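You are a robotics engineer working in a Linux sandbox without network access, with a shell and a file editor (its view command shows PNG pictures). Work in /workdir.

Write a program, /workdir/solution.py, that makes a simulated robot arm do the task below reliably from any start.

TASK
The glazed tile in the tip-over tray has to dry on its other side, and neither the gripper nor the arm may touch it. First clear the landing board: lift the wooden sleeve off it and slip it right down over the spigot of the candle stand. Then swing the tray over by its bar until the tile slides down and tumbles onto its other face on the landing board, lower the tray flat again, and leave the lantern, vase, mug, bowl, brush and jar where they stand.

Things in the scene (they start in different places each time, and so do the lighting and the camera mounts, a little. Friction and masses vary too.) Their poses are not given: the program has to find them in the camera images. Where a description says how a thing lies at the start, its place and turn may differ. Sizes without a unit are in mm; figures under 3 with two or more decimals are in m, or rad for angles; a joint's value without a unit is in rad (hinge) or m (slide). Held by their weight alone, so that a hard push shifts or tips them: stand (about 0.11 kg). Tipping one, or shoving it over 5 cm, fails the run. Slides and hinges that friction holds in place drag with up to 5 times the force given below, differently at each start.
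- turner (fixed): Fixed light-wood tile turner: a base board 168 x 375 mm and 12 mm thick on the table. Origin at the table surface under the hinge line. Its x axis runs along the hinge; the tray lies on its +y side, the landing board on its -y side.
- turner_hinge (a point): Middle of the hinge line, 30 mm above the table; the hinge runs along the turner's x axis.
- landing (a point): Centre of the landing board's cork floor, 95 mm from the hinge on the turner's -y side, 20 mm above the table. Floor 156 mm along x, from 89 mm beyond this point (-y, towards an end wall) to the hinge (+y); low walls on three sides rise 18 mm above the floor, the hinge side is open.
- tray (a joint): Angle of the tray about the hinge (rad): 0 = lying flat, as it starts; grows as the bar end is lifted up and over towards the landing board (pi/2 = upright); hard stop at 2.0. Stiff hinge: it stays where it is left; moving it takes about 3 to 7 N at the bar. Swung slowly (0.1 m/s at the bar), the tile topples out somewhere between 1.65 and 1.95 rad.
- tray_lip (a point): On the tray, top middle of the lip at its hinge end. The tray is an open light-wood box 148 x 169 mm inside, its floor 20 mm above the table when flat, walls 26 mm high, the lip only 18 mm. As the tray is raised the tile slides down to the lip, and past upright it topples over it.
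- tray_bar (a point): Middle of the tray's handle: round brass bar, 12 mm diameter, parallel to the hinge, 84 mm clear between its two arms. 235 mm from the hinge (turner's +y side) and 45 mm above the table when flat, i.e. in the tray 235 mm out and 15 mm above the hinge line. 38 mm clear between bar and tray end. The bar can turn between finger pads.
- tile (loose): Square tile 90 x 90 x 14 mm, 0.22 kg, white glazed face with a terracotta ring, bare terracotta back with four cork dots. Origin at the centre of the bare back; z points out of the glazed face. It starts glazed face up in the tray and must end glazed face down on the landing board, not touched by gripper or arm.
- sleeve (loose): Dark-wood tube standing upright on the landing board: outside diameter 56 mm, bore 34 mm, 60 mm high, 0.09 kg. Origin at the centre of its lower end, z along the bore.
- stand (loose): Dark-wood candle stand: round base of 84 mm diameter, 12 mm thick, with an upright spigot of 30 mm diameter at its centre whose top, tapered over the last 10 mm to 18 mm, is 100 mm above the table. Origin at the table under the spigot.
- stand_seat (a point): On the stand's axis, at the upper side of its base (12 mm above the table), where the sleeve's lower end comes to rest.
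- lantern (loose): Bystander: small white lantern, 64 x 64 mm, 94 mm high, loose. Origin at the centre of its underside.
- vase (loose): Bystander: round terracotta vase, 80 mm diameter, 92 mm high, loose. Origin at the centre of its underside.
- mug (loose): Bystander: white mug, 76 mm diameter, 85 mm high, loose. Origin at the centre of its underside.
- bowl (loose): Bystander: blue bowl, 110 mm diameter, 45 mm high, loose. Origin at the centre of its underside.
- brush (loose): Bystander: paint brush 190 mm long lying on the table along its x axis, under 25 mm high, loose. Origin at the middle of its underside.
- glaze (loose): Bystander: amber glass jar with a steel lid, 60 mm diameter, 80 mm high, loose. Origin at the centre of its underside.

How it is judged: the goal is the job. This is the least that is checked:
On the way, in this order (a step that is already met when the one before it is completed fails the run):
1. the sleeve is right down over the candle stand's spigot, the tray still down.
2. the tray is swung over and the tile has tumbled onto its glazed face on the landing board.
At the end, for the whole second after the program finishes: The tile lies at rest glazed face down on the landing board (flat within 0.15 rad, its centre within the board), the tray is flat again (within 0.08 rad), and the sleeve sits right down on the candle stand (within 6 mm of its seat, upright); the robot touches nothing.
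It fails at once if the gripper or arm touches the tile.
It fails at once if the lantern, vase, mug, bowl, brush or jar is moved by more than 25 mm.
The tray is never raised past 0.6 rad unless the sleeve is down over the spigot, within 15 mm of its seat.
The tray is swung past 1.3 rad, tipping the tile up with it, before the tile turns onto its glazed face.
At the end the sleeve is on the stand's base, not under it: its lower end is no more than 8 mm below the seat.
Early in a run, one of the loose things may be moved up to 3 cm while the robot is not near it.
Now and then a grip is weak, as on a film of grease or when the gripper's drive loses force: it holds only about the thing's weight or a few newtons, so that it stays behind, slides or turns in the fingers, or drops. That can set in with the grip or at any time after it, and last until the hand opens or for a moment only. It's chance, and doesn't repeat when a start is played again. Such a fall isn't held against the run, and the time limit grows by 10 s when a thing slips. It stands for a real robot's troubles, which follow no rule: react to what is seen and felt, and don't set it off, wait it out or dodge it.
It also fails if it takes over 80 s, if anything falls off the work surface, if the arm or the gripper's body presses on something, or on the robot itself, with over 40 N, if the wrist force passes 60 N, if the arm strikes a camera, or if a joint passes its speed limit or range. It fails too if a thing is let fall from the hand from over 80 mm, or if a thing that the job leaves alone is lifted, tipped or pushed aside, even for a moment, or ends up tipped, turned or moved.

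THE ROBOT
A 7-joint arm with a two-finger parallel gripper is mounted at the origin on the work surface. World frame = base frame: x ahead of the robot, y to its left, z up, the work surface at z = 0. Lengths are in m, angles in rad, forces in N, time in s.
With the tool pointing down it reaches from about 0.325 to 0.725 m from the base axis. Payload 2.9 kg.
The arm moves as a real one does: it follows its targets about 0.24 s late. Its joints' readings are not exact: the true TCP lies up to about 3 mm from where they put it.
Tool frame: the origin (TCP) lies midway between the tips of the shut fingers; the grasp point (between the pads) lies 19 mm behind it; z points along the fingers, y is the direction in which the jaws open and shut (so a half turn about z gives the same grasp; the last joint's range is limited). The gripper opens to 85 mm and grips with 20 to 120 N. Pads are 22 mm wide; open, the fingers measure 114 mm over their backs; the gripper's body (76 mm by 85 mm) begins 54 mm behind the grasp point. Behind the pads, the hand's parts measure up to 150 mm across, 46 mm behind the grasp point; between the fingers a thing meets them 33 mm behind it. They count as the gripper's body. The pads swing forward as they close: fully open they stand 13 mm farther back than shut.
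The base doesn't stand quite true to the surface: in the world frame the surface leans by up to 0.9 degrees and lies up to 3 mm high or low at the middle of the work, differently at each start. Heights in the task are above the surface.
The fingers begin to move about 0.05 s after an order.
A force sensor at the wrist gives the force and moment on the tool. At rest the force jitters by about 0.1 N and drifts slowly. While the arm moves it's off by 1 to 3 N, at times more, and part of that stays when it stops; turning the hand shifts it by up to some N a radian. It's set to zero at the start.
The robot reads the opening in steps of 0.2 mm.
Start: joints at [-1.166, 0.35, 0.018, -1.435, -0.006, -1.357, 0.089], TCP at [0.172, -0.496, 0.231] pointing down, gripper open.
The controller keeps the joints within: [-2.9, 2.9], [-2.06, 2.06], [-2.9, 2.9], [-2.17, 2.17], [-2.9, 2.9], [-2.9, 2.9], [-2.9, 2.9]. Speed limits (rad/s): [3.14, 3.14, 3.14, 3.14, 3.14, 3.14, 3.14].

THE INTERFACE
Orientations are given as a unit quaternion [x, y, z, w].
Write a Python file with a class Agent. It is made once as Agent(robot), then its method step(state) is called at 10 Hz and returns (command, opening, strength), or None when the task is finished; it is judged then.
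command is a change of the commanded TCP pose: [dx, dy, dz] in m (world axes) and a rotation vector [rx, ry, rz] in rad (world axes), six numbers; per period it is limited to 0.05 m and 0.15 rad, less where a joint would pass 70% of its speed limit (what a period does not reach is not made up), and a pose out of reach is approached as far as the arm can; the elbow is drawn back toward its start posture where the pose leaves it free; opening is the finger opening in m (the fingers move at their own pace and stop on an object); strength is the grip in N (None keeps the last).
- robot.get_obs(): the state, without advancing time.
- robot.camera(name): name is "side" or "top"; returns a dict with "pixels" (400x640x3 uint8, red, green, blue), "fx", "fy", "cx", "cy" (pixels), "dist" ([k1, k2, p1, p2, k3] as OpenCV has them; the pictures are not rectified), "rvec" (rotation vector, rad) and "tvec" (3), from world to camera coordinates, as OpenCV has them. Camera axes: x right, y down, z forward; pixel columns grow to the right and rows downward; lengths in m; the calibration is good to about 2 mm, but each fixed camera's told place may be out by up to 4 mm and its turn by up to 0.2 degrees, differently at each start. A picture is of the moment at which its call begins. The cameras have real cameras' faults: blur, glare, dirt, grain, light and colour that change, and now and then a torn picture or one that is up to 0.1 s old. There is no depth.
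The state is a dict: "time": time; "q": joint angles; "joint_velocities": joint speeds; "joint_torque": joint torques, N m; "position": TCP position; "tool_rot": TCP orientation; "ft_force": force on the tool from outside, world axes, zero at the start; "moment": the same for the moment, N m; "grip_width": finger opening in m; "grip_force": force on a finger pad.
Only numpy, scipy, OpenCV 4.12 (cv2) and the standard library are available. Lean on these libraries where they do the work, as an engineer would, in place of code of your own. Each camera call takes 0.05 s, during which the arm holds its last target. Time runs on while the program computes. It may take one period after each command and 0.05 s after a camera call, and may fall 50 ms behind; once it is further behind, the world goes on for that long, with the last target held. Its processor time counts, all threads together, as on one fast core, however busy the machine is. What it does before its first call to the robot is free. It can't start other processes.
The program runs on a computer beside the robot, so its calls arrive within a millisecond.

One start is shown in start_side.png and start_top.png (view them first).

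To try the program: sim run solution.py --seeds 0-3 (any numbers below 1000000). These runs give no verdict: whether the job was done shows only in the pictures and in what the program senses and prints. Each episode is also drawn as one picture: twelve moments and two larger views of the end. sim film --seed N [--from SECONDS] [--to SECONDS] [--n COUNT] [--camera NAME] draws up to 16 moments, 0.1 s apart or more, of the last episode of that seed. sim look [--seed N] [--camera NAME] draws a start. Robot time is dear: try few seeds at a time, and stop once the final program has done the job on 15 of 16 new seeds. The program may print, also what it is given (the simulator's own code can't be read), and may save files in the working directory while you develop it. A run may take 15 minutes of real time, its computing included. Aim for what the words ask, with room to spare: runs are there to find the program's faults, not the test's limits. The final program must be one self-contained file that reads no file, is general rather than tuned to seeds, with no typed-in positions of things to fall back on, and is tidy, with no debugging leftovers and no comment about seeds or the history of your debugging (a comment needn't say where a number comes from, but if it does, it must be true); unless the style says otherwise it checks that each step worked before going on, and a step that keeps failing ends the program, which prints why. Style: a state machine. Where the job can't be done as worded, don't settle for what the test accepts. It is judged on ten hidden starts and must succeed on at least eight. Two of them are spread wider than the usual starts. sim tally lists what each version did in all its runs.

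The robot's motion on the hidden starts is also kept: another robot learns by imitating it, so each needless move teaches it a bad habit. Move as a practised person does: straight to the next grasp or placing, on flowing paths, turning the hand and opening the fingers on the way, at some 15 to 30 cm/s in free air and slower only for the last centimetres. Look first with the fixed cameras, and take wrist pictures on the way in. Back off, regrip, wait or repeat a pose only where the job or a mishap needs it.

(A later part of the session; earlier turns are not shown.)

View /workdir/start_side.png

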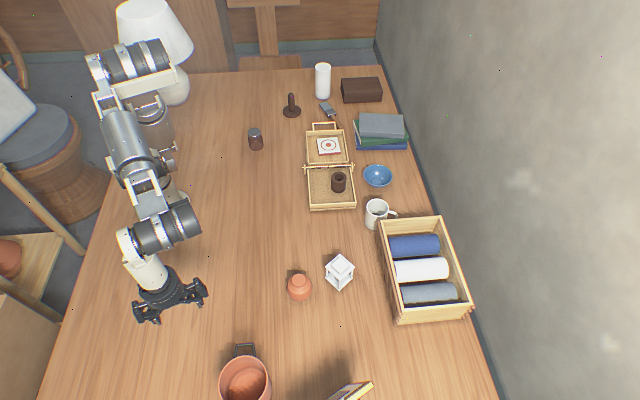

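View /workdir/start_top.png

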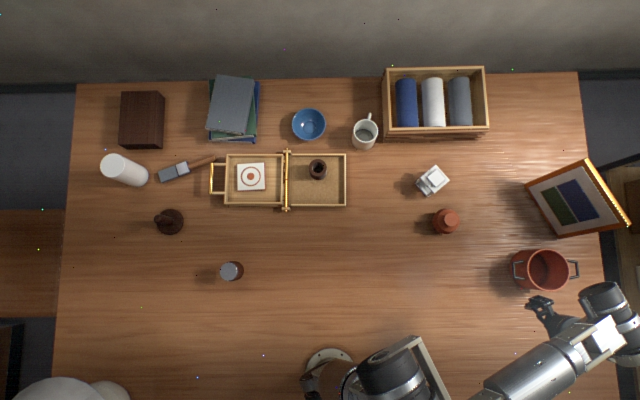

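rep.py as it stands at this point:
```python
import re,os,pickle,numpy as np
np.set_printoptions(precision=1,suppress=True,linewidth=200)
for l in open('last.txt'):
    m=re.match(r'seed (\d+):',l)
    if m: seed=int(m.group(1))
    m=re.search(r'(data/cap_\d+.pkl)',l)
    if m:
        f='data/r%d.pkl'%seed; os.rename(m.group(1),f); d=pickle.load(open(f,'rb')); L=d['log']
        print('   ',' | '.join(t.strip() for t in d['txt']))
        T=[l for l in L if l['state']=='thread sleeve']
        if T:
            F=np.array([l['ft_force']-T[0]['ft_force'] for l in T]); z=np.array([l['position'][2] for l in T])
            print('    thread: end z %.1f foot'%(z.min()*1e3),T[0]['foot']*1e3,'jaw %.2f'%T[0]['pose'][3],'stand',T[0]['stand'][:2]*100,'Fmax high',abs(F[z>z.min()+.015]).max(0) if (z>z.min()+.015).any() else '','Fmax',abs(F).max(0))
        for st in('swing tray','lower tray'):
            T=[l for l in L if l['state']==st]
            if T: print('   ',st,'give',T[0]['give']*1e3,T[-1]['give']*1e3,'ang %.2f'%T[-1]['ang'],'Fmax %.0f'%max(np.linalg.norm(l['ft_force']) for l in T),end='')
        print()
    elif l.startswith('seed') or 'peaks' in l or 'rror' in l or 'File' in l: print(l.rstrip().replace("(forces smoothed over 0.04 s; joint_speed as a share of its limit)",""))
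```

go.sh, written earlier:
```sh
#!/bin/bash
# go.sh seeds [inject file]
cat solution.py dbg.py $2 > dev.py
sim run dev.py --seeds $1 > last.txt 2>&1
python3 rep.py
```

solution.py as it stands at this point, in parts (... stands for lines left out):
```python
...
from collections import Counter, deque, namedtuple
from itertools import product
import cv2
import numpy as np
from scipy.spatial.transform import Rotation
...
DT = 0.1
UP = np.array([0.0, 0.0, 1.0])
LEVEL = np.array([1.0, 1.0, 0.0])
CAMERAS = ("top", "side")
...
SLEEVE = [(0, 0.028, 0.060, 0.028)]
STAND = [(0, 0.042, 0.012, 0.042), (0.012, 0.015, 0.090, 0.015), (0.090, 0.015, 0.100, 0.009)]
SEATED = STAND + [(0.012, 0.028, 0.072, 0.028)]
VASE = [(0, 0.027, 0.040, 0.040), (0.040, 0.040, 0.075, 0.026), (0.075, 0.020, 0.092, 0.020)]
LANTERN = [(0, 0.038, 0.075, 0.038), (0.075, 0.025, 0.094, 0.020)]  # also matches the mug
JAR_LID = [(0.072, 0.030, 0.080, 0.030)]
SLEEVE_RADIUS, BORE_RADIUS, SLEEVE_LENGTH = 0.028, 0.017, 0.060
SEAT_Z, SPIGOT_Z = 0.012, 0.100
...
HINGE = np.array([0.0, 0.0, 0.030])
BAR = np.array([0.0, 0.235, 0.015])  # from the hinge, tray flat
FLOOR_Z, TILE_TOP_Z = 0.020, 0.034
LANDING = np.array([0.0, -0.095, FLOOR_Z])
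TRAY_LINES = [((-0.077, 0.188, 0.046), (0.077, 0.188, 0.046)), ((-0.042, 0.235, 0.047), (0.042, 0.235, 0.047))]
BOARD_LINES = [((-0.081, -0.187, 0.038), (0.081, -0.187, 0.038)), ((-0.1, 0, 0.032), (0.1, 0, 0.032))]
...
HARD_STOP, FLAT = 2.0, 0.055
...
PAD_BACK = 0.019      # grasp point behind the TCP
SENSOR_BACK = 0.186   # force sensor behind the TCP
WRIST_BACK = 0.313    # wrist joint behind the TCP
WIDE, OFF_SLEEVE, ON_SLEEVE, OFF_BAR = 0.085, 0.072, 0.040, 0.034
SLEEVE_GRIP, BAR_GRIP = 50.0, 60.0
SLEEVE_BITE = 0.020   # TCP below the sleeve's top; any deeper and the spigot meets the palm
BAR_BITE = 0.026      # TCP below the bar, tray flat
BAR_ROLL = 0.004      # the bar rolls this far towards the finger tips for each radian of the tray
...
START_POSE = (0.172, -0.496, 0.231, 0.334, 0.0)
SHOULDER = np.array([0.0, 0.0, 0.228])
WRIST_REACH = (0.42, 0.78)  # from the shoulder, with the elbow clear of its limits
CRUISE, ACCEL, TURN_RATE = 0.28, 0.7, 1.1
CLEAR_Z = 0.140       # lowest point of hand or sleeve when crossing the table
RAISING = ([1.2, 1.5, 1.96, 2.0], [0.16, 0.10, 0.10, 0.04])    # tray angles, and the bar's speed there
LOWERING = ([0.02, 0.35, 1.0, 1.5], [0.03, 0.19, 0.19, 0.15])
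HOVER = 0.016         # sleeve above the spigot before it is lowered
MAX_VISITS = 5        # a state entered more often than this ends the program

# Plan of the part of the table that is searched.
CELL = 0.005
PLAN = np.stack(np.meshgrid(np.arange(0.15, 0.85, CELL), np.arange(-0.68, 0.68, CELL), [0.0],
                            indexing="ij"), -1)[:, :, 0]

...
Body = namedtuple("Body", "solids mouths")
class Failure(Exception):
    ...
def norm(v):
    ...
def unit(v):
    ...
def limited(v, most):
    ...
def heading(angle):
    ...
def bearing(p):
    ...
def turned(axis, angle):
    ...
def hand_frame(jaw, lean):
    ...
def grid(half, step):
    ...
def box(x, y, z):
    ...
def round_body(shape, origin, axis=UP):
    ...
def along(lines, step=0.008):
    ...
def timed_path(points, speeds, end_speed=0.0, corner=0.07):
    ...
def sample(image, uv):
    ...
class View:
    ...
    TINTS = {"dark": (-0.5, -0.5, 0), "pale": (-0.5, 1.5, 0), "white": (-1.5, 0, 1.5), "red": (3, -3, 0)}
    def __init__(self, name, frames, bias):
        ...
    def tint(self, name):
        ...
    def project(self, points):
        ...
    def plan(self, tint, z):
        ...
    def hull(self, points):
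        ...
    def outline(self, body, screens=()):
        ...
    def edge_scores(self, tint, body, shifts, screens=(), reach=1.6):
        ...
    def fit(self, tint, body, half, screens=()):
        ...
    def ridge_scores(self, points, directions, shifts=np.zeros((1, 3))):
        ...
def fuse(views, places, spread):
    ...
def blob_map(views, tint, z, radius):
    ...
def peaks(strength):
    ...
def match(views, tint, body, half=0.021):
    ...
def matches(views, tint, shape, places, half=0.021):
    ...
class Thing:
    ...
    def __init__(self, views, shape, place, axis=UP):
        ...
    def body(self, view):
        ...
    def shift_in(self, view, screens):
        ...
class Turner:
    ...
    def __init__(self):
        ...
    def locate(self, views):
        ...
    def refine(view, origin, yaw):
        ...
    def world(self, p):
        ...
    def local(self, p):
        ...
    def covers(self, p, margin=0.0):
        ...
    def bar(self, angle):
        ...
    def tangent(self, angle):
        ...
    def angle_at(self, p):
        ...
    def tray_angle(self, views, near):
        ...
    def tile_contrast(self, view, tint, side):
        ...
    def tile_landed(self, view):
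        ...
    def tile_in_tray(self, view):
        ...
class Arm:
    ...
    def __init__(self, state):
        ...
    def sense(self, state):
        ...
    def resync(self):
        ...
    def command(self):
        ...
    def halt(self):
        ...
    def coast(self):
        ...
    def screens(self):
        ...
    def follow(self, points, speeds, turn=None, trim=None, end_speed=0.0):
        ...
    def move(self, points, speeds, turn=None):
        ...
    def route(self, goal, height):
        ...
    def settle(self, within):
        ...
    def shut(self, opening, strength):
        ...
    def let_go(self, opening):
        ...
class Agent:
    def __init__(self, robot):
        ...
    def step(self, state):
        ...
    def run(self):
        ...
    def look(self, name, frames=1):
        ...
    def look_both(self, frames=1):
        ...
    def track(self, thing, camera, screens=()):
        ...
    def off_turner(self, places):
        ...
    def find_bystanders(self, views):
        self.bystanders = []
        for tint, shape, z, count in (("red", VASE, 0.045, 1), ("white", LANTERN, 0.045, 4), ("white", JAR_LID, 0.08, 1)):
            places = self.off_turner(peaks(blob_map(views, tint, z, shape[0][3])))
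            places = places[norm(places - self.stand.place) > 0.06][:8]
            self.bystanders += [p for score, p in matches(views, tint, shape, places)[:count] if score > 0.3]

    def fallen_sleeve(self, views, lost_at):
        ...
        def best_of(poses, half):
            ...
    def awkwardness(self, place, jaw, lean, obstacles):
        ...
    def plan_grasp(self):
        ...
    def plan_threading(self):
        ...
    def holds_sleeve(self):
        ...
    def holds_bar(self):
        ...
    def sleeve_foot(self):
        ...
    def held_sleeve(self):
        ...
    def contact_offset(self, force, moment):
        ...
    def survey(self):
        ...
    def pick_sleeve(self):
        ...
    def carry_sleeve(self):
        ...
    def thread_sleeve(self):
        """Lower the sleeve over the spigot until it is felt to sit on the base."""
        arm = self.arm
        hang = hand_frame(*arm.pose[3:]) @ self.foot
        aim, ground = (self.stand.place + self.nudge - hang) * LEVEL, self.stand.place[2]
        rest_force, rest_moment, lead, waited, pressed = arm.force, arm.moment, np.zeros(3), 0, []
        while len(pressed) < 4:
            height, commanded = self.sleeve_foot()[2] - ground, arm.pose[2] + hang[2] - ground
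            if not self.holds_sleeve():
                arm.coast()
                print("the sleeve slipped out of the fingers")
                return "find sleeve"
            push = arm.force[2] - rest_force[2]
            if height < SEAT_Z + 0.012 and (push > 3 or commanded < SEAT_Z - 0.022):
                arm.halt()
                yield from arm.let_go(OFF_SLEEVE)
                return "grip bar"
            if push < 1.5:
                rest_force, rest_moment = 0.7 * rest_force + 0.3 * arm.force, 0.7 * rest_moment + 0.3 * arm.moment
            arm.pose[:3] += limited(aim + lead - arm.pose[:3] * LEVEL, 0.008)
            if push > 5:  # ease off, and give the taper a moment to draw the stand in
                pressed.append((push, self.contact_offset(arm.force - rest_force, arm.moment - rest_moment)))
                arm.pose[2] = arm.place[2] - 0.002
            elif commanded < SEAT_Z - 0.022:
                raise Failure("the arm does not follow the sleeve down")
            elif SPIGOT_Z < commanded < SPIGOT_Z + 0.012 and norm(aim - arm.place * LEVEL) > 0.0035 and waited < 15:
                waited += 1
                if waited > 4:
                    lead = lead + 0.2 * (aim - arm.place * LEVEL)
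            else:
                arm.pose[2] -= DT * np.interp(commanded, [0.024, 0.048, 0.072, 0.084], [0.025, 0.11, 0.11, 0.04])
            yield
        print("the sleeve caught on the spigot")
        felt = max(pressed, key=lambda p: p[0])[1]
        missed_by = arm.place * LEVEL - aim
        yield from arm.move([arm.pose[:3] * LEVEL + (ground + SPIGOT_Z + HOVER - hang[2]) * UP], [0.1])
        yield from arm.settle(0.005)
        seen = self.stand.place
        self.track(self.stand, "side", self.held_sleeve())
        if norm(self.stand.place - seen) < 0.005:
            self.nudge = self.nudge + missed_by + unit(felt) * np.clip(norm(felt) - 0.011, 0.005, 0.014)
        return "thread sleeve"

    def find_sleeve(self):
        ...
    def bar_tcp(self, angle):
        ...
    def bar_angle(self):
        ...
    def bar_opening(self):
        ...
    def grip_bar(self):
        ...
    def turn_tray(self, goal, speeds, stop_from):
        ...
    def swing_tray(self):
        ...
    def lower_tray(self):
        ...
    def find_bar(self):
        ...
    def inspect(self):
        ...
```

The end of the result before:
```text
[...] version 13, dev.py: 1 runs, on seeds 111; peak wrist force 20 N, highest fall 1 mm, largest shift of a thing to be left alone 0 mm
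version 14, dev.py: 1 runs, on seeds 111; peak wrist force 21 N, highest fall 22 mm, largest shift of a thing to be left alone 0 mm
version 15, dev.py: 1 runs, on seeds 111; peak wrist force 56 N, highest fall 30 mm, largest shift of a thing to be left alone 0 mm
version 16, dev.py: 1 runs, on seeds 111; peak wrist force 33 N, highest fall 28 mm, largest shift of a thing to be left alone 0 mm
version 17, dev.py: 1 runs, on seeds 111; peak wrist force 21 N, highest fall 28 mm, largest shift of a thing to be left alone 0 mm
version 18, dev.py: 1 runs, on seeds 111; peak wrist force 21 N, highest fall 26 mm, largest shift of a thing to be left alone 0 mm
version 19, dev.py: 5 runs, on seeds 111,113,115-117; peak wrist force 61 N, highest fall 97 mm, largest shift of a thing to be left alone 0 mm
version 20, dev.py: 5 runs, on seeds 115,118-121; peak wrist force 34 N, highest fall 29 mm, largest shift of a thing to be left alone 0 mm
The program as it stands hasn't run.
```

```bash
cd /workdir && sed -n 998,1020p solution.py; awk 'length>120{print FILENAME": "FNR": "length}' solution.py; python3 -m pyflakes solution.py; python3 rep.py | sed -E 's/\| t[0-9.]+ track [a-z]+ [a-z]+ (None|\[[^]]*\]) //g' | cut -c1-700
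```

```text
        return "inspect" if self.tipped and self.tray_angle < FLAT else "grip bar"

    def inspect(self):
        """Let go, rise clear of the bar and check the tray and the tile."""
        arm = self.arm
        yield from arm.let_go(OFF_BAR)
        yield from arm.move([arm.pose[:3] * LEVEL + (self.bar_tcp(0.0)[2] + 0.06) * UP], [0.15])
        yield from arm.settle(0.015)
        views = self.look_both()
        self.tray_angle = self.turner.tray_angle(views, 0.0)
        if self.tray_angle > FLAT:
            print("the tray is not flat yet")
            return "grip bar"
        if any(map(self.turner.tile_landed, views)):
            return "done"
        if any(map(self.turner.tile_in_tray, views)):
            print("the tile is still in the tray")
            self.tipped = False
            return "grip bar"
        raise Failure("the tile has left the tray but is not seen face down on the landing board")
solution.py: 623: 122
seed 115: ran (31.19 s, 0.19 s of it while the program computed)
  peaks : {'wrist_N': 29.5, 'joint_speed': 0.25}
Traceback (most recent call last):
  File "/workdir/rep.py", line 8, in <module>
    f='data/r%d.pkl'%seed; os.rename(m.group(1),f); d=pickle.load(open(f,'rb')); L=d['log']
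                           ~~~~~~~~~^^^^^^^^^^^^^^
FileNotFoundError: [Errno 2] No such file or directory: 'data/cap_1799220585177705967.pkl' -> 'data/r115.pkl'
```

```bash
cd /workdir && cat > p.py <<'EOF'
exec(open('ed.py').read())
rep("felt = max(pressed, key=lambda p: p[0])[1]","pushes, offsets = zip(*pressed)\n        felt = np.average(offsets, 0, np.square(pushes))")
rep("np.clip(norm(felt) - 0.011, 0.005, 0.014)","np.clip(norm(felt) - 0.010, 0.008, 0.014)")
rep("MAX_VISITS = 5 ","MAX_VISITS = 6 ")
rep('''        for tint, shape, z, count in (("red", VASE, 0.045, 1), ("white", LANTERN, 0.045, 4), ("white", JAR_LID, 0.08, 1)):
''','''        kinds = ("red", VASE, 0.045, 1), ("white", LANTERN, 0.045, 4), ("white", JAR_LID, 0.08, 1)
        for tint, shape, z, count in kinds:
''')
open('solution.py','w').write(s)
EOF
python3 p.py; ./go.sh 120-121 inj3.py | sed -E 's/\| t[0-9.]+ track [a-z]+ [a-z]+ (None|\[[^]]*\]) //g' | cut -c1-900
```

```text
seed 120: ran (37.58 s, 0.17 s of it while the program computed)
  peaks : {'wrist_N': 26.29, 'joint_speed': 0.41}
    0.0 s  survey | 0.0 s  pick sleeve | 3.8 s  carry sleeve | 7.4 s  thread sleeve | the sleeve caught on the spigot | 9.6 s  thread sleeve | the sleeve caught on the spigot | 11.6 s  thread sleeve | the sleeve caught on the spigot | 13.8 s  thread sleeve | 16.8 s  grip bar | 20.9 s  swing tray | the bar slipped out of the fingers | 22.8 s  find bar | tray seen 1.07 near 0.95 | 23.7 s  grip bar | 25.4 s  swing tray | tile red side 0.57 | 27.8 s  lower tray | the bar slipped out of the fingers | 29.9 s  find bar | tray seen 0.74 near 0.93 | 31.6 s  grip bar | 33.3 s  lower tray | 35.2 s  inspect | tray seen 0.00 near 0.00 | tile red top 0.46 | 36.1 s  done
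    thread: end z 46.0 foot [-9.1 14.5 41.3] jaw 0.20 stand [46.7 48. ] Fmax high [ 5.   5.3 26.9] Fmax [ 5.   5.3 26.9]
    swing tray give [-1.   8.7  2. ] [-0.9  8.7  0.4] ang 1.98 Fmax 20    lower tray give [-0.9  8.7  0.4] [-0.8  8.4  0.6] ang -0.00 Fmax 13
seed 121: ran (19.15 s, 0.2 s of it while the program computed)
  peaks : {'wrist_N': 27.9, 'joint_speed': 0.25}
    0.0 s  survey | 0.0 s  pick sleeve | 3.6 s  carry sleeve | 5.8 s  thread sleeve | the sleeve caught on the spigot | 7.8 s  thread sleeve | the sleeve caught on the spigot | 9.8 s  thread sleeve | the sleeve caught on the spigot | 11.8 s  thread sleeve | the sleeve caught on the spigot | 13.7 s  thread sleeve | the sleeve caught on the spigot | 15.7 s  thread sleeve | the sleeve caught on the spigot | 17.7 s  stopped: 'thread sleeve' keeps failing
    thread: end z 138.4 foot [11.9  1.7 41.4] jaw 0.20 stand [ 49.1 -43.7] Fmax high [0.6 0.4 2.4] Fmax [ 4.3  7.4 27.9]

seed 120 drawn, picture: /workdir/pics/film_86_120.png
seed 121 drawn, picture: /workdir/pics/film_86_121.png
```

```bash
cd /workdir && cat > an.py <<'EOF'
import pickle,sys,numpy as np
from scipy.spatial.transform import Rotation as R
np.set_printoptions(precision=1,suppress=True,linewidth=200)
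d=pickle.load(open('data/r%s.pkl'%sys.argv[1],'rb'))
print([t for t in d['txt'] if 'track' in t])
T=[l for l in d['log'] if l['state']=='thread sleeve']
F0,M0=np.array(T[0]['ft_force']),np.array(T[0]['moment'])
for l in T:
    fr=R.from_quat(l['tool_rot']).as_matrix(); foot=l['position']+fr@l['foot']
    F=l['ft_force']-F0; M=l['moment']-M0
    if F[2]<1.5: F0=.7*F0+.3*np.array(l['ft_force']); M0=.7*M0+.3*np.array(l['moment'])
    m=M-np.cross(fr@(l['foot']+[0,0,.186]),F)
    print('%.1f'%l['time'],'foot-stand',(foot-l['stand'])*1e3,'cmd',(l['pose'][:3]+fr@l['foot']-l['stand'])*1e3,'F',F,'felt',np.array([-m[1],m[0]])/F[2]*1e3 if F[2]>4 else '', 'w %.1f'%(l['grip_width']*1e3), 'footw',(fr@l['foot'])[:2]*1e3)
EOF
python3 an.py 121 | awk 'NR<45 || /felt \[/'; python3 an.py 120 | grep -E 'felt \[|track'
```

View /workdir/pics/film_86_121.png

```text
['   t1.4 track sleeve top [0. 0.]', '   t1.6 track sleeve side [0.  0.5]', '   t2.3 track sleeve side [0. 0.]', '   t3.6 track stand top [ 0.  14.5]', '   t3.6 track stand top [-1.  11.5]', '   t4.9 track stand side [ 1.5 15. ]', '   t4.9 track stand side [ 0.5 16. ]', '   t5.4 track stand side [-1.  1.]', '   t7.8 track stand side [-0.5 -1.5]', '   t9.8 track stand side [0. 0.]', '   t11.8 track stand side [ 0.5 -1.5]', '   t13.7 track stand side [0.5 0.5]', '   t15.7 track stand side [ 0.  -2.5]', '   t17.7 track stand side [-0.5  1. ]']
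5.8 foot-stand [  4.2  -5.  130. ] cmd [  2.3  -4.3 111.9] F [0. 0. 0.] felt  w 54.5 footw [  0.7 -11.9]
5.8 foot-stand [  5.8  -6.7 124.2] cmd [ -0.    0.1 111.9] F [-0.1 -0.2  0.1] felt  w 54.5 footw [  0.7 -11.9]
6.0 foot-stand [  7.4  -8.4 121.1] cmd [  0.2  -0.1 112. ] F [0.  0.1 2.3] felt  w 54.5 footw [  0.9 -12.1]
6.0 foot-stand [  3.9  -5.2 112.7] cmd [ -0.1   0.1 111.9] F [ 0.   0.6 -0.1] felt  w 54.5 footw [  0.7 -11.9]
6.2 foot-stand [  1.2  -3.3 110.1] cmd [ -0.2   0.1 111.9] F [ 0.2 -0.3  0.2] felt  w 54.5 footw [  0.5 -11.9]
6.2 foot-stand [  0.2  -2.4 110.8] cmd [ -0.1  -0.  108. ] F [-0.  -0.1  0.3] felt  w 54.5 footw [  0.6 -12. ]
6.3 foot-stand [  0.2  -1.2 111.4] cmd [ -0.1  -0.  104. ] F [-0.   0.   0.5] felt  w 54.5 footw [  0.7 -12. ]
6.5 foot-stand [  0.5  -0.4 110.6] cmd [ -0.  -0. 100.] F [-0.3  0.2  0.5] felt  w 54.5 footw [  0.7 -12. ]
6.5 foot-stand [  0.8   0.4 108.7] cmd [ 0. -0. 96.] F [-0.2 -0.5  0.2] felt  w 54.5 footw [  0.8 -12. ]
6.7 foot-stand [  1.4   0.9 106.6] cmd [ 0.1 -0.1 92. ] F [-0.  -0.2 -0.2] felt  w 54.5 footw [  0.8 -12.1]
6.8 foot-stand [  2.1   1.3 104.5] cmd [ 0.2 -0.1 88. ] F [ 0.2 -0.  -0.1] felt  w 54.5 footw [  0.9 -12.1]
6.8 foot-stand [  2.1   2.4 103.3] cmd [  0.1  -0.1 101.3] F [-2.7  2.8 12.8] felt [ 6.9 -5.2] w 54.5 footw [  0.9 -12.1]
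7.0 foot-stand [  2.2   2.2 103. ] cmd [  0.2  -0.2 101. ] F [-4.1  7.4 25.1] felt [ 3.5 -3. ] w 54.5 footw [  0.9 -12.2]
7.0 foot-stand [  2.2   2.3 103. ] cmd [  0.2  -0.2 101. ] F [-4.2  7.5 25.1] felt [ 4.8 -3. ] w 54.5 footw [  0.9 -12.2]
7.2 foot-stand [  2.    2.6 102.9] cmd [  0.1  -0.1 100.9] F [-2.6  6.9 23.3] felt [ 5.9 -4.3] w 54.5 footw [  0.9 -12.2]
7.2 foot-stand [  1.9   2.7 102.9] cmd [  0.2  -0.1 104.4] F [-0.6  5.2 18.9] felt [ 5.3 -2.5] w 54.5 footw [  0.9 -12.1]
7.3 foot-stand [  1.8   2.9 103. ] cmd [  0.2  -0.1 112.9] F [-0.1  4.  15.4] felt [10.6 -3.4] w 54.5 footw [  0.9 -12.1]
7.5 foot-stand [  1.7   2.7 103.1] cmd [  0.2  -0.1 116. ] F [0.6 1.5 8.8] felt [ 8.9 -3.8] w 54.5 footw [  0.9 -12.1]
7.5 foot-stand [  0.7   2.6 103.7] cmd [  0.1  -0.  116. ] F [0.2 0.1 0.7] felt  w 54.5 footw [  0.8 -12. ]
7.7 foot-stand [ -1.3   3.3 106.2] cmd [ -0.2   0.2 115.9] F [-0.5  0.8  0.1] felt  w 54.5 footw [  0.5 -11.8]
7.8 foot-stand [ -0.8   2.4 109.5] cmd [  0.   -0.5 117.9] F [-0.3 -0.   0.5] felt  w 54.5 footw [  0.6 -11.8]
7.8 foot-stand [ -0.2   2.1 112.4] cmd [  8.1  -1.7 113.9] F [ 0.   0.8 -0.4] felt  w 54.5 footw [  0.6 -11.9]
8.0 foot-stand [  0.4   1.1 115.6] cmd [  8.2  -1.7 109.9] F [-0.1 -0.4 -0.1] felt  w 54.5 footw [  0.7 -11.9]
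8.1 foot-stand [  2.7  -0.6 118.9] cmd [  8.3  -1.9 109.9] F [-0.2 -0.6  0.9] felt  w 54.5 footw [  0.9 -12. ]
8.2 foot-stand [  5.5  -2.1 119. ] cmd [  8.4  -2.  106. ] F [ 0.2 -0.5  0. ] felt  w 54.5 footw [  1.  -12.2]
8.3 foot-stand [  5.6  -2.2 115.3] cmd [  8.2  -1.9 101.9] F [ 0.1  0.1 -0.7] felt  w 54.5 footw [  0.8 -12.1]
8.4 foot-stand [  6.1  -2.5 112. ] cmd [ 8.2 -1.9 97.9] F [-0.2  0.1 -0.4] felt  w 54.5 footw [  0.7 -12. ]
8.5 foot-stand [  8.2  -3.2 109.3] cmd [ 8.3 -1.9 93.9] F [ 0.2 -0.2 -0.3] felt  w 54.5 footw [  0.8 -12.1]
8.6 foot-stand [ 10.   -3.8 106.2] cmd [ 8.4 -2.  90. ] F [ 0.3 -0.   0.7] felt  w 54.5 footw [  1.  -12.2]
8.7 foot-stand [ 10.   -2.7 103.3] cmd [  8.2  -2.  101.3] F [-1.7  2.6 13. ] felt [ 2.9 -3.1] w 54.5 footw [  0.8 -12.1]
8.8 foot-stand [ 10.2  -2.6 102.9] cmd [  8.2  -2.1 100.9] F [-3.7  5.9 24.5] felt [-7.3 -1.9] w 54.5 footw [  0.8 -12.2]
8.9 foot-stand [ 10.2  -2.6 102.9] cmd [  8.2  -2.1 100.9] F [-3.7  5.9 24.4] felt [-6.8 -1.7] w 54.5 footw [  0.8 -12.2]
9.0 foot-stand [ 10.2  -2.6 102.9] cmd [  8.2  -2.1 100.9] F [-3.6  5.9 24.4] felt [-8. -1.] w 54.5 footw [  0.8 -12.2]
9.1 foot-stand [ 10.   -2.2 102.8] cmd [  8.2  -2.  104.4] F [-2.1  5.4 22.7] felt [-6.4 -2. ] w 54.5 footw [  0.7 -12.2]
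9.2 foot-stand [  9.9  -2.  102.7] cmd [  8.2  -2.  112.9] F [-1.3  5.  20.8] felt [-4.1 -4.2] w 54.5 footw [  0.7 -12.2]
9.3 foot-stand [  9.8  -2.  102.9] cmd [  8.2  -2.  116. ] F [ 0.4  2.9 14.1] felt [-5.9 -4.2] w 54.5 footw [  0.7 -12.1]
9.4 foot-stand [  9.8  -2.3 103.4] cmd [  8.2  -2.  116. ] F [ 1.1 -0.9  3.1] felt  w 54.5 footw [  0.7 -12.1]
9.5 foot-stand [  7.8  -0.6 104.6] cmd [  8.   -1.7 116. ] F [-0.4  0.  -0.5] felt  w 54.5 footw [  0.5 -11.9]
9.6 foot-stand [  8.   -0.  107.4] cmd [  7.9  -2.1 118.5] F [-0.   0.1 -0.1] felt  w 54.5 footw [  0.5 -11.8]
9.7 foot-stand [  8.6  -0.1 111. ] cmd [  7.8  -2.7 120. ] F [ 0.4 -0.4  0.3] felt  w 54.5 footw [  0.6 -11.9]
9.8 foot-stand [  8.6  -0.8 114.1] cmd [  2.   -3.4 116. ] F [0.  0.4 0. ] felt  w 54.5 footw [  0.6 -11.9]
9.9 foot-stand [  8.1  -2.2 117.8] cmd [  2.1  -3.5 112.1] F [ 0. -0.  0.] felt  w 54.5 footw [  0.7 -12. ]
10.1 foot-stand [  7.5  -3.4 119.6] cmd [  2.2  -3.6 108.1] F [ 0.2 -0.2  0.2] felt  w 54.5 footw [  0.8 -12.1]
10.8 foot-stand [  2.1  -4.  103.1] cmd [  2.3  -3.7 101.1] F [-2.3  3.8 15.3] felt [ 3.3 -3.9] w 54.5 footw [  0.9 -12.1]
10.8 foot-stand [  2.3  -4.4 102.9] cmd [  2.3  -3.7 100.9] F [-3.8  7.5 26.5] felt [ 5.6 -1. ] w 54.5 footw [  0.9 -12.2]
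10.9 foot-stand [  2.3  -4.5 102.9] cmd [  2.3  -3.7 100.9] F [-3.8  7.3 26.5] felt [6.1 0.4] w 54.5 footw [  0.9 -12.2]
11.1 foot-stand [  2.1  -4.1 102.8] cmd [  2.3  -3.7 100.8] F [-2.4  7.2 25.2] felt [ 6.  -0.3] w 54.5 footw [  0.9 -12.2]
11.2 foot-stand [  1.9  -3.9 102.8] cmd [  2.3  -3.7 104.3] F [-0.6  5.6 20.5] felt [7.2 2. ] w 54.5 footw [  0.9 -12.1]
11.2 foot-stand [  1.9  -3.8 102.9] cmd [  2.2  -3.6 112.8] F [ 0.2  4.9 17.7] felt [7.7 0.1] w 54.5 footw [  0.9 -12.1]
11.3 foot-stand [  1.8  -3.7 103. ] cmd [  2.2  -3.6 116. ] F [ 1.7  3.2 11.3] felt [ 9.3 -3.1] w 54.5 footw [  0.8 -12.1]
12.6 foot-stand [ 11.9  -4.9 103.3] cmd [  9.8  -4.7 101.3] F [-1.   2.2 11.5] felt [-20.3  -3.6] w 54.5 footw [  0.8 -12.1]
12.7 foot-stand [ 12.1  -5.1 102.9] cmd [  9.8  -4.7 100.9] F [-3.4  4.9 23.5] felt [-9.2  1.6] w 54.5 footw [  0.8 -12.2]
12.8 foot-stand [ 12.1  -5.1 102.9] cmd [  9.8  -4.7 100.9] F [-3.3  4.9 23.2] felt [-9.4  1.5] w 54.5 footw [  0.8 -12.2]
12.9 foot-stand [ 12.1  -5.1 102.9] cmd [  9.8  -4.7 100.9] F [-3.3  4.9 23.2] felt [-9.4  1.5] w 54.5 footw [  0.8 -12.2]
13.0 foot-stand [ 11.9  -4.7 102.8] cmd [  9.8  -4.7 104.4] F [-1.8  4.5 21.8] felt [-9.9  0.7] w 54.5 footw [  0.8 -12.2]
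13.1 foot-stand [ 11.8  -4.5 102.8] cmd [  9.8  -4.7 112.9] F [-0.7  4.3 21.1] felt [-10.2   0.2] w 54.5 footw [  0.8 -12.2]
13.2 foot-stand [ 11.7  -4.4 102.9] cmd [  9.8  -4.7 116. ] F [ 0.5  2.8 14.5] felt [-8.1 -1.6] w 54.5 footw [  0.7 -12.1]
14.7 foot-stand [  4.2  -4.  103.3] cmd [  4.1  -3.6 101.3] F [-1.7  2.8 11.4] felt [3.6 0.5] w 54.5 footw [  0.9 -12.2]
14.8 foot-stand [  4.4  -4.4 102.9] cmd [  4.1  -3.6 100.9] F [-2.9  6.6 23.7] felt [3.7 1.4] w 54.5 footw [  0.9 -12.2]
14.8 foot-stand [  4.4  -4.5 102.9] cmd [  4.1  -3.6 100.9] F [-2.8  6.6 23.4] felt [2.9 1.1] w 54.5 footw [  0.9 -12.2]
14.9 foot-stand [  4.1  -4.1 102.8] cmd [  4.1  -3.6 100.8] F [-1.1  6.3 22.1] felt [-0.6  0.7] w 54.5 footw [  0.9 -12.2]
15.1 foot-stand [  3.9  -3.8 102.8] cmd [  4.1  -3.6 104.3] F [ 0.2  5.1 17.9] felt [2.3 2. ] w 54.5 footw [  0.9 -12.1]
15.2 foot-stand [  3.9  -3.7 102.9] cmd [  4.1  -3.5 112.9] F [ 1.   4.3 15.2] felt [1.5 0.5] w 54.5 footw [  0.9 -12.1]
15.2 foot-stand [  3.8  -3.7 103.1] cmd [  4.1  -3.5 116. ] F [1.8 2.8 9.7] felt [ 3.9 -0.2] w 54.5 footw [  0.9 -12.1]
16.6 foot-stand [ 13.    0.  103.4] cmd [ 10.9  -0.  101.4] F [-1.4  3.8 16.3] felt [-15.3  -4.9] w 54.5 footw [  0.8 -12.1]
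16.7 foot-stand [ 13.1  -0.1 103.2] cmd [ 10.9  -0.1 101.2] F [-3.5  6.8 27.1] felt [-12.3  -3.1] w 54.5 footw [  0.8 -12.2]
16.8 foot-stand [ 13.2  -0.1 103.2] cmd [ 10.9  -0.1 101.2] F [-3.6  6.9 27.3] felt [-12.6  -3. ] w 54.5 footw [  0.8 -12.2]
16.9 foot-stand [ 13.2  -0.1 103.2] cmd [ 10.9  -0.1 101.2] F [-3.4  6.9 27.3] felt [-13.6  -3.4] w 54.5 footw [  0.8 -12.2]
17.0 foot-stand [ 13.    0.3 103.1] cmd [ 10.9  -0.1 104.6] F [-1.6  6.1 25.4] felt [-13.7  -2.2] w 54.5 footw [  0.8 -12.2]
17.1 foot-stand [ 12.9   0.4 103.1] cmd [ 10.9  -0.1 113.1] F [-0.6  5.3 22.4] felt [-15.1  -2.4] w 54.5 footw [  0.8 -12.2]
17.2 foot-stand [ 12.8   0.5 103.2] cmd [ 10.8  -0.  116. ] F [ 0.7  3.4 15.8] felt [-13.8  -3.3] w 54.5 footw [  0.7 -12.1]
['   t1.5 track sleeve top [0. 0.]', '   t1.8 track sleeve side [0. 0.]', '   t2.5 track sleeve side [0. 0.]', '   t3.8 track stand top [-12.  20.]', '   t3.8 track stand top [-11.5  19.5]', '   t6.6 track stand side None', '   t7.0 track stand side [1.5 0.5]', '   t9.6 track stand side [0.5 1. ]', '   t11.6 track stand side [0.5 1. ]', '   t13.8 track stand side [0.5 0.5]']
8.4 foot-stand [ 3.9 -2.5 96.9] cmd [ 0.1 -0.1 94.9] F [ 0.5 -1.1 13.2] felt [-16.7   6.9] w 53.9 footw [-15.9   6. ]
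8.5 foot-stand [ 4.2 -3.4 96.3] cmd [ 0.2 -0.1 94.3] F [-3.5 -3.7 23.1] felt [-5.3  7.7] w 53.9 footw [-15.9   5.9]
8.6 foot-stand [ 4.2 -3.6 96.3] cmd [ 0.2 -0.1 94.3] F [-2.7 -3.1 22.3] felt [-2.3  8. ] w 53.9 footw [-15.8   5.9]
8.7 foot-stand [ 4.2 -3.9 96.2] cmd [ 0.2 -0.1 94.2] F [-1.9 -2.5 20.9] felt [-2.  10.4] w 53.9 footw [-15.8   5.9]
8.8 foot-stand [ 4.2 -3.8 96.3] cmd [ 0.2 -0.1 97.7] F [-1.4 -1.6 18.1] felt [-2.8  7.3] w 53.9 footw [-15.8   5.9]
8.9 foot-stand [ 4.1 -3.5 96.5] cmd [  0.2  -0.1 107.1] F [-0.2 -0.7 14.8] felt [-3.6  6.3] w 53.9 footw [-15.8   5.9]
9.0 foot-stand [ 3.9 -3.  96.8] cmd [  0.2  -0.  114.6] F [0.3 0.  8.9] felt [4.3 6. ] w 53.9 footw [-15.8   6. ]
10.5 foot-stand [ 1.2  3.1 96.9] cmd [ 0.1  3.2 94.9] F [-2.6 -2.8 16.6] felt [-3.4  7.9] w 53.9 footw [-16.    5.9]
10.6 foot-stand [ 1.4  2.7 96.5] cmd [ 0.2  3.2 94.5] F [-5.3 -5.2 26.8] felt [-2.   7.3] w 53.9 footw [-15.9   5.9]
10.7 foot-stand [ 1.4  2.6 96.5] cmd [ 0.2  3.2 94.5] F [-5.  -5.1 26.7] felt [-1.6  8.7] w 53.9 footw [-15.9   5.9]
10.8 foot-stand [ 1.4  2.6 96.5] cmd [ 0.2  3.2 94.5] F [-4.5 -4.9 26.4] felt [-1.5  8.9] w 53.9 footw [-15.9   5.9]
10.9 foot-stand [ 1.3  2.5 96.5] cmd [ 0.2  3.2 98. ] F [-3.5 -4.  24.2] felt [-2.8  8.2] w 53.9 footw [-15.9   5.9]
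11.0 foot-stand [ 1.3  2.5 96.6] cmd [  0.2   3.2 107.3] F [-2.9 -2.9 20.6] felt [-0.5  6.2] w 53.9 footw [-15.9   5.9]
11.1 foot-stand [ 1.1  2.6 96.8] cmd [  0.1   3.2 114.8] F [-1.  -1.  13.6] felt [3.2 4.7] w 53.9 footw [-16.    5.9]
12.7 foot-stand [ 0.3 10.7 97.2] cmd [-0.6 10.3 95.2] F [-0.2 -0.5  8.9] felt [-25.6  -3.7] w 53.9 footw [-16.   6.]
12.8 foot-stand [ 0.7 11.  96.9] cmd [-0.5 10.3 94.9] F [-3.2 -1.6 19.3] felt [-4.8 -3.8] w 53.9 footw [-15.9   6. ]
12.9 foot-stand [ 0.7 11.  96.9] cmd [-0.5 10.3 94.9] F [-3.  -2.  19.6] felt [-6.6  1.4] w 53.9 footw [-15.9   6. ]
13.0 foot-stand [ 0.7 11.  96.9] cmd [-0.5 10.3 94.9] F [-2.8 -1.9 19.4] felt [-5.6  0.4] w 53.9 footw [-15.9   6. ]
13.1 foot-stand [ 0.7 11.  96.9] cmd [-0.5 10.3 98.4] F [-2.7 -1.7 19.3] felt [-5.  -0.5] w 53.9 footw [-15.9   6. ]
13.2 foot-stand [ 0.6 10.9 96.9] cmd [ -0.5  10.3 107.7] F [-2.1 -1.4 18.8] felt [-4.9 -0.5] w 53.9 footw [-15.9   6. ]
13.3 foot-stand [ 0.6 10.5 96.9] cmd [ -0.6  10.3 114.9] F [-0.4 -0.3 14.1] felt [-5.7 -0.6] w 53.9 footw [-15.9   6. ]
16.6 foot-stand [-7.1 10.2  9.4] cmd [-7.1 10.2  9.4] F [-2.5 -1.5 12.7] felt [-6.3  2.3] w 53.9 footw [-16.   6.]
```

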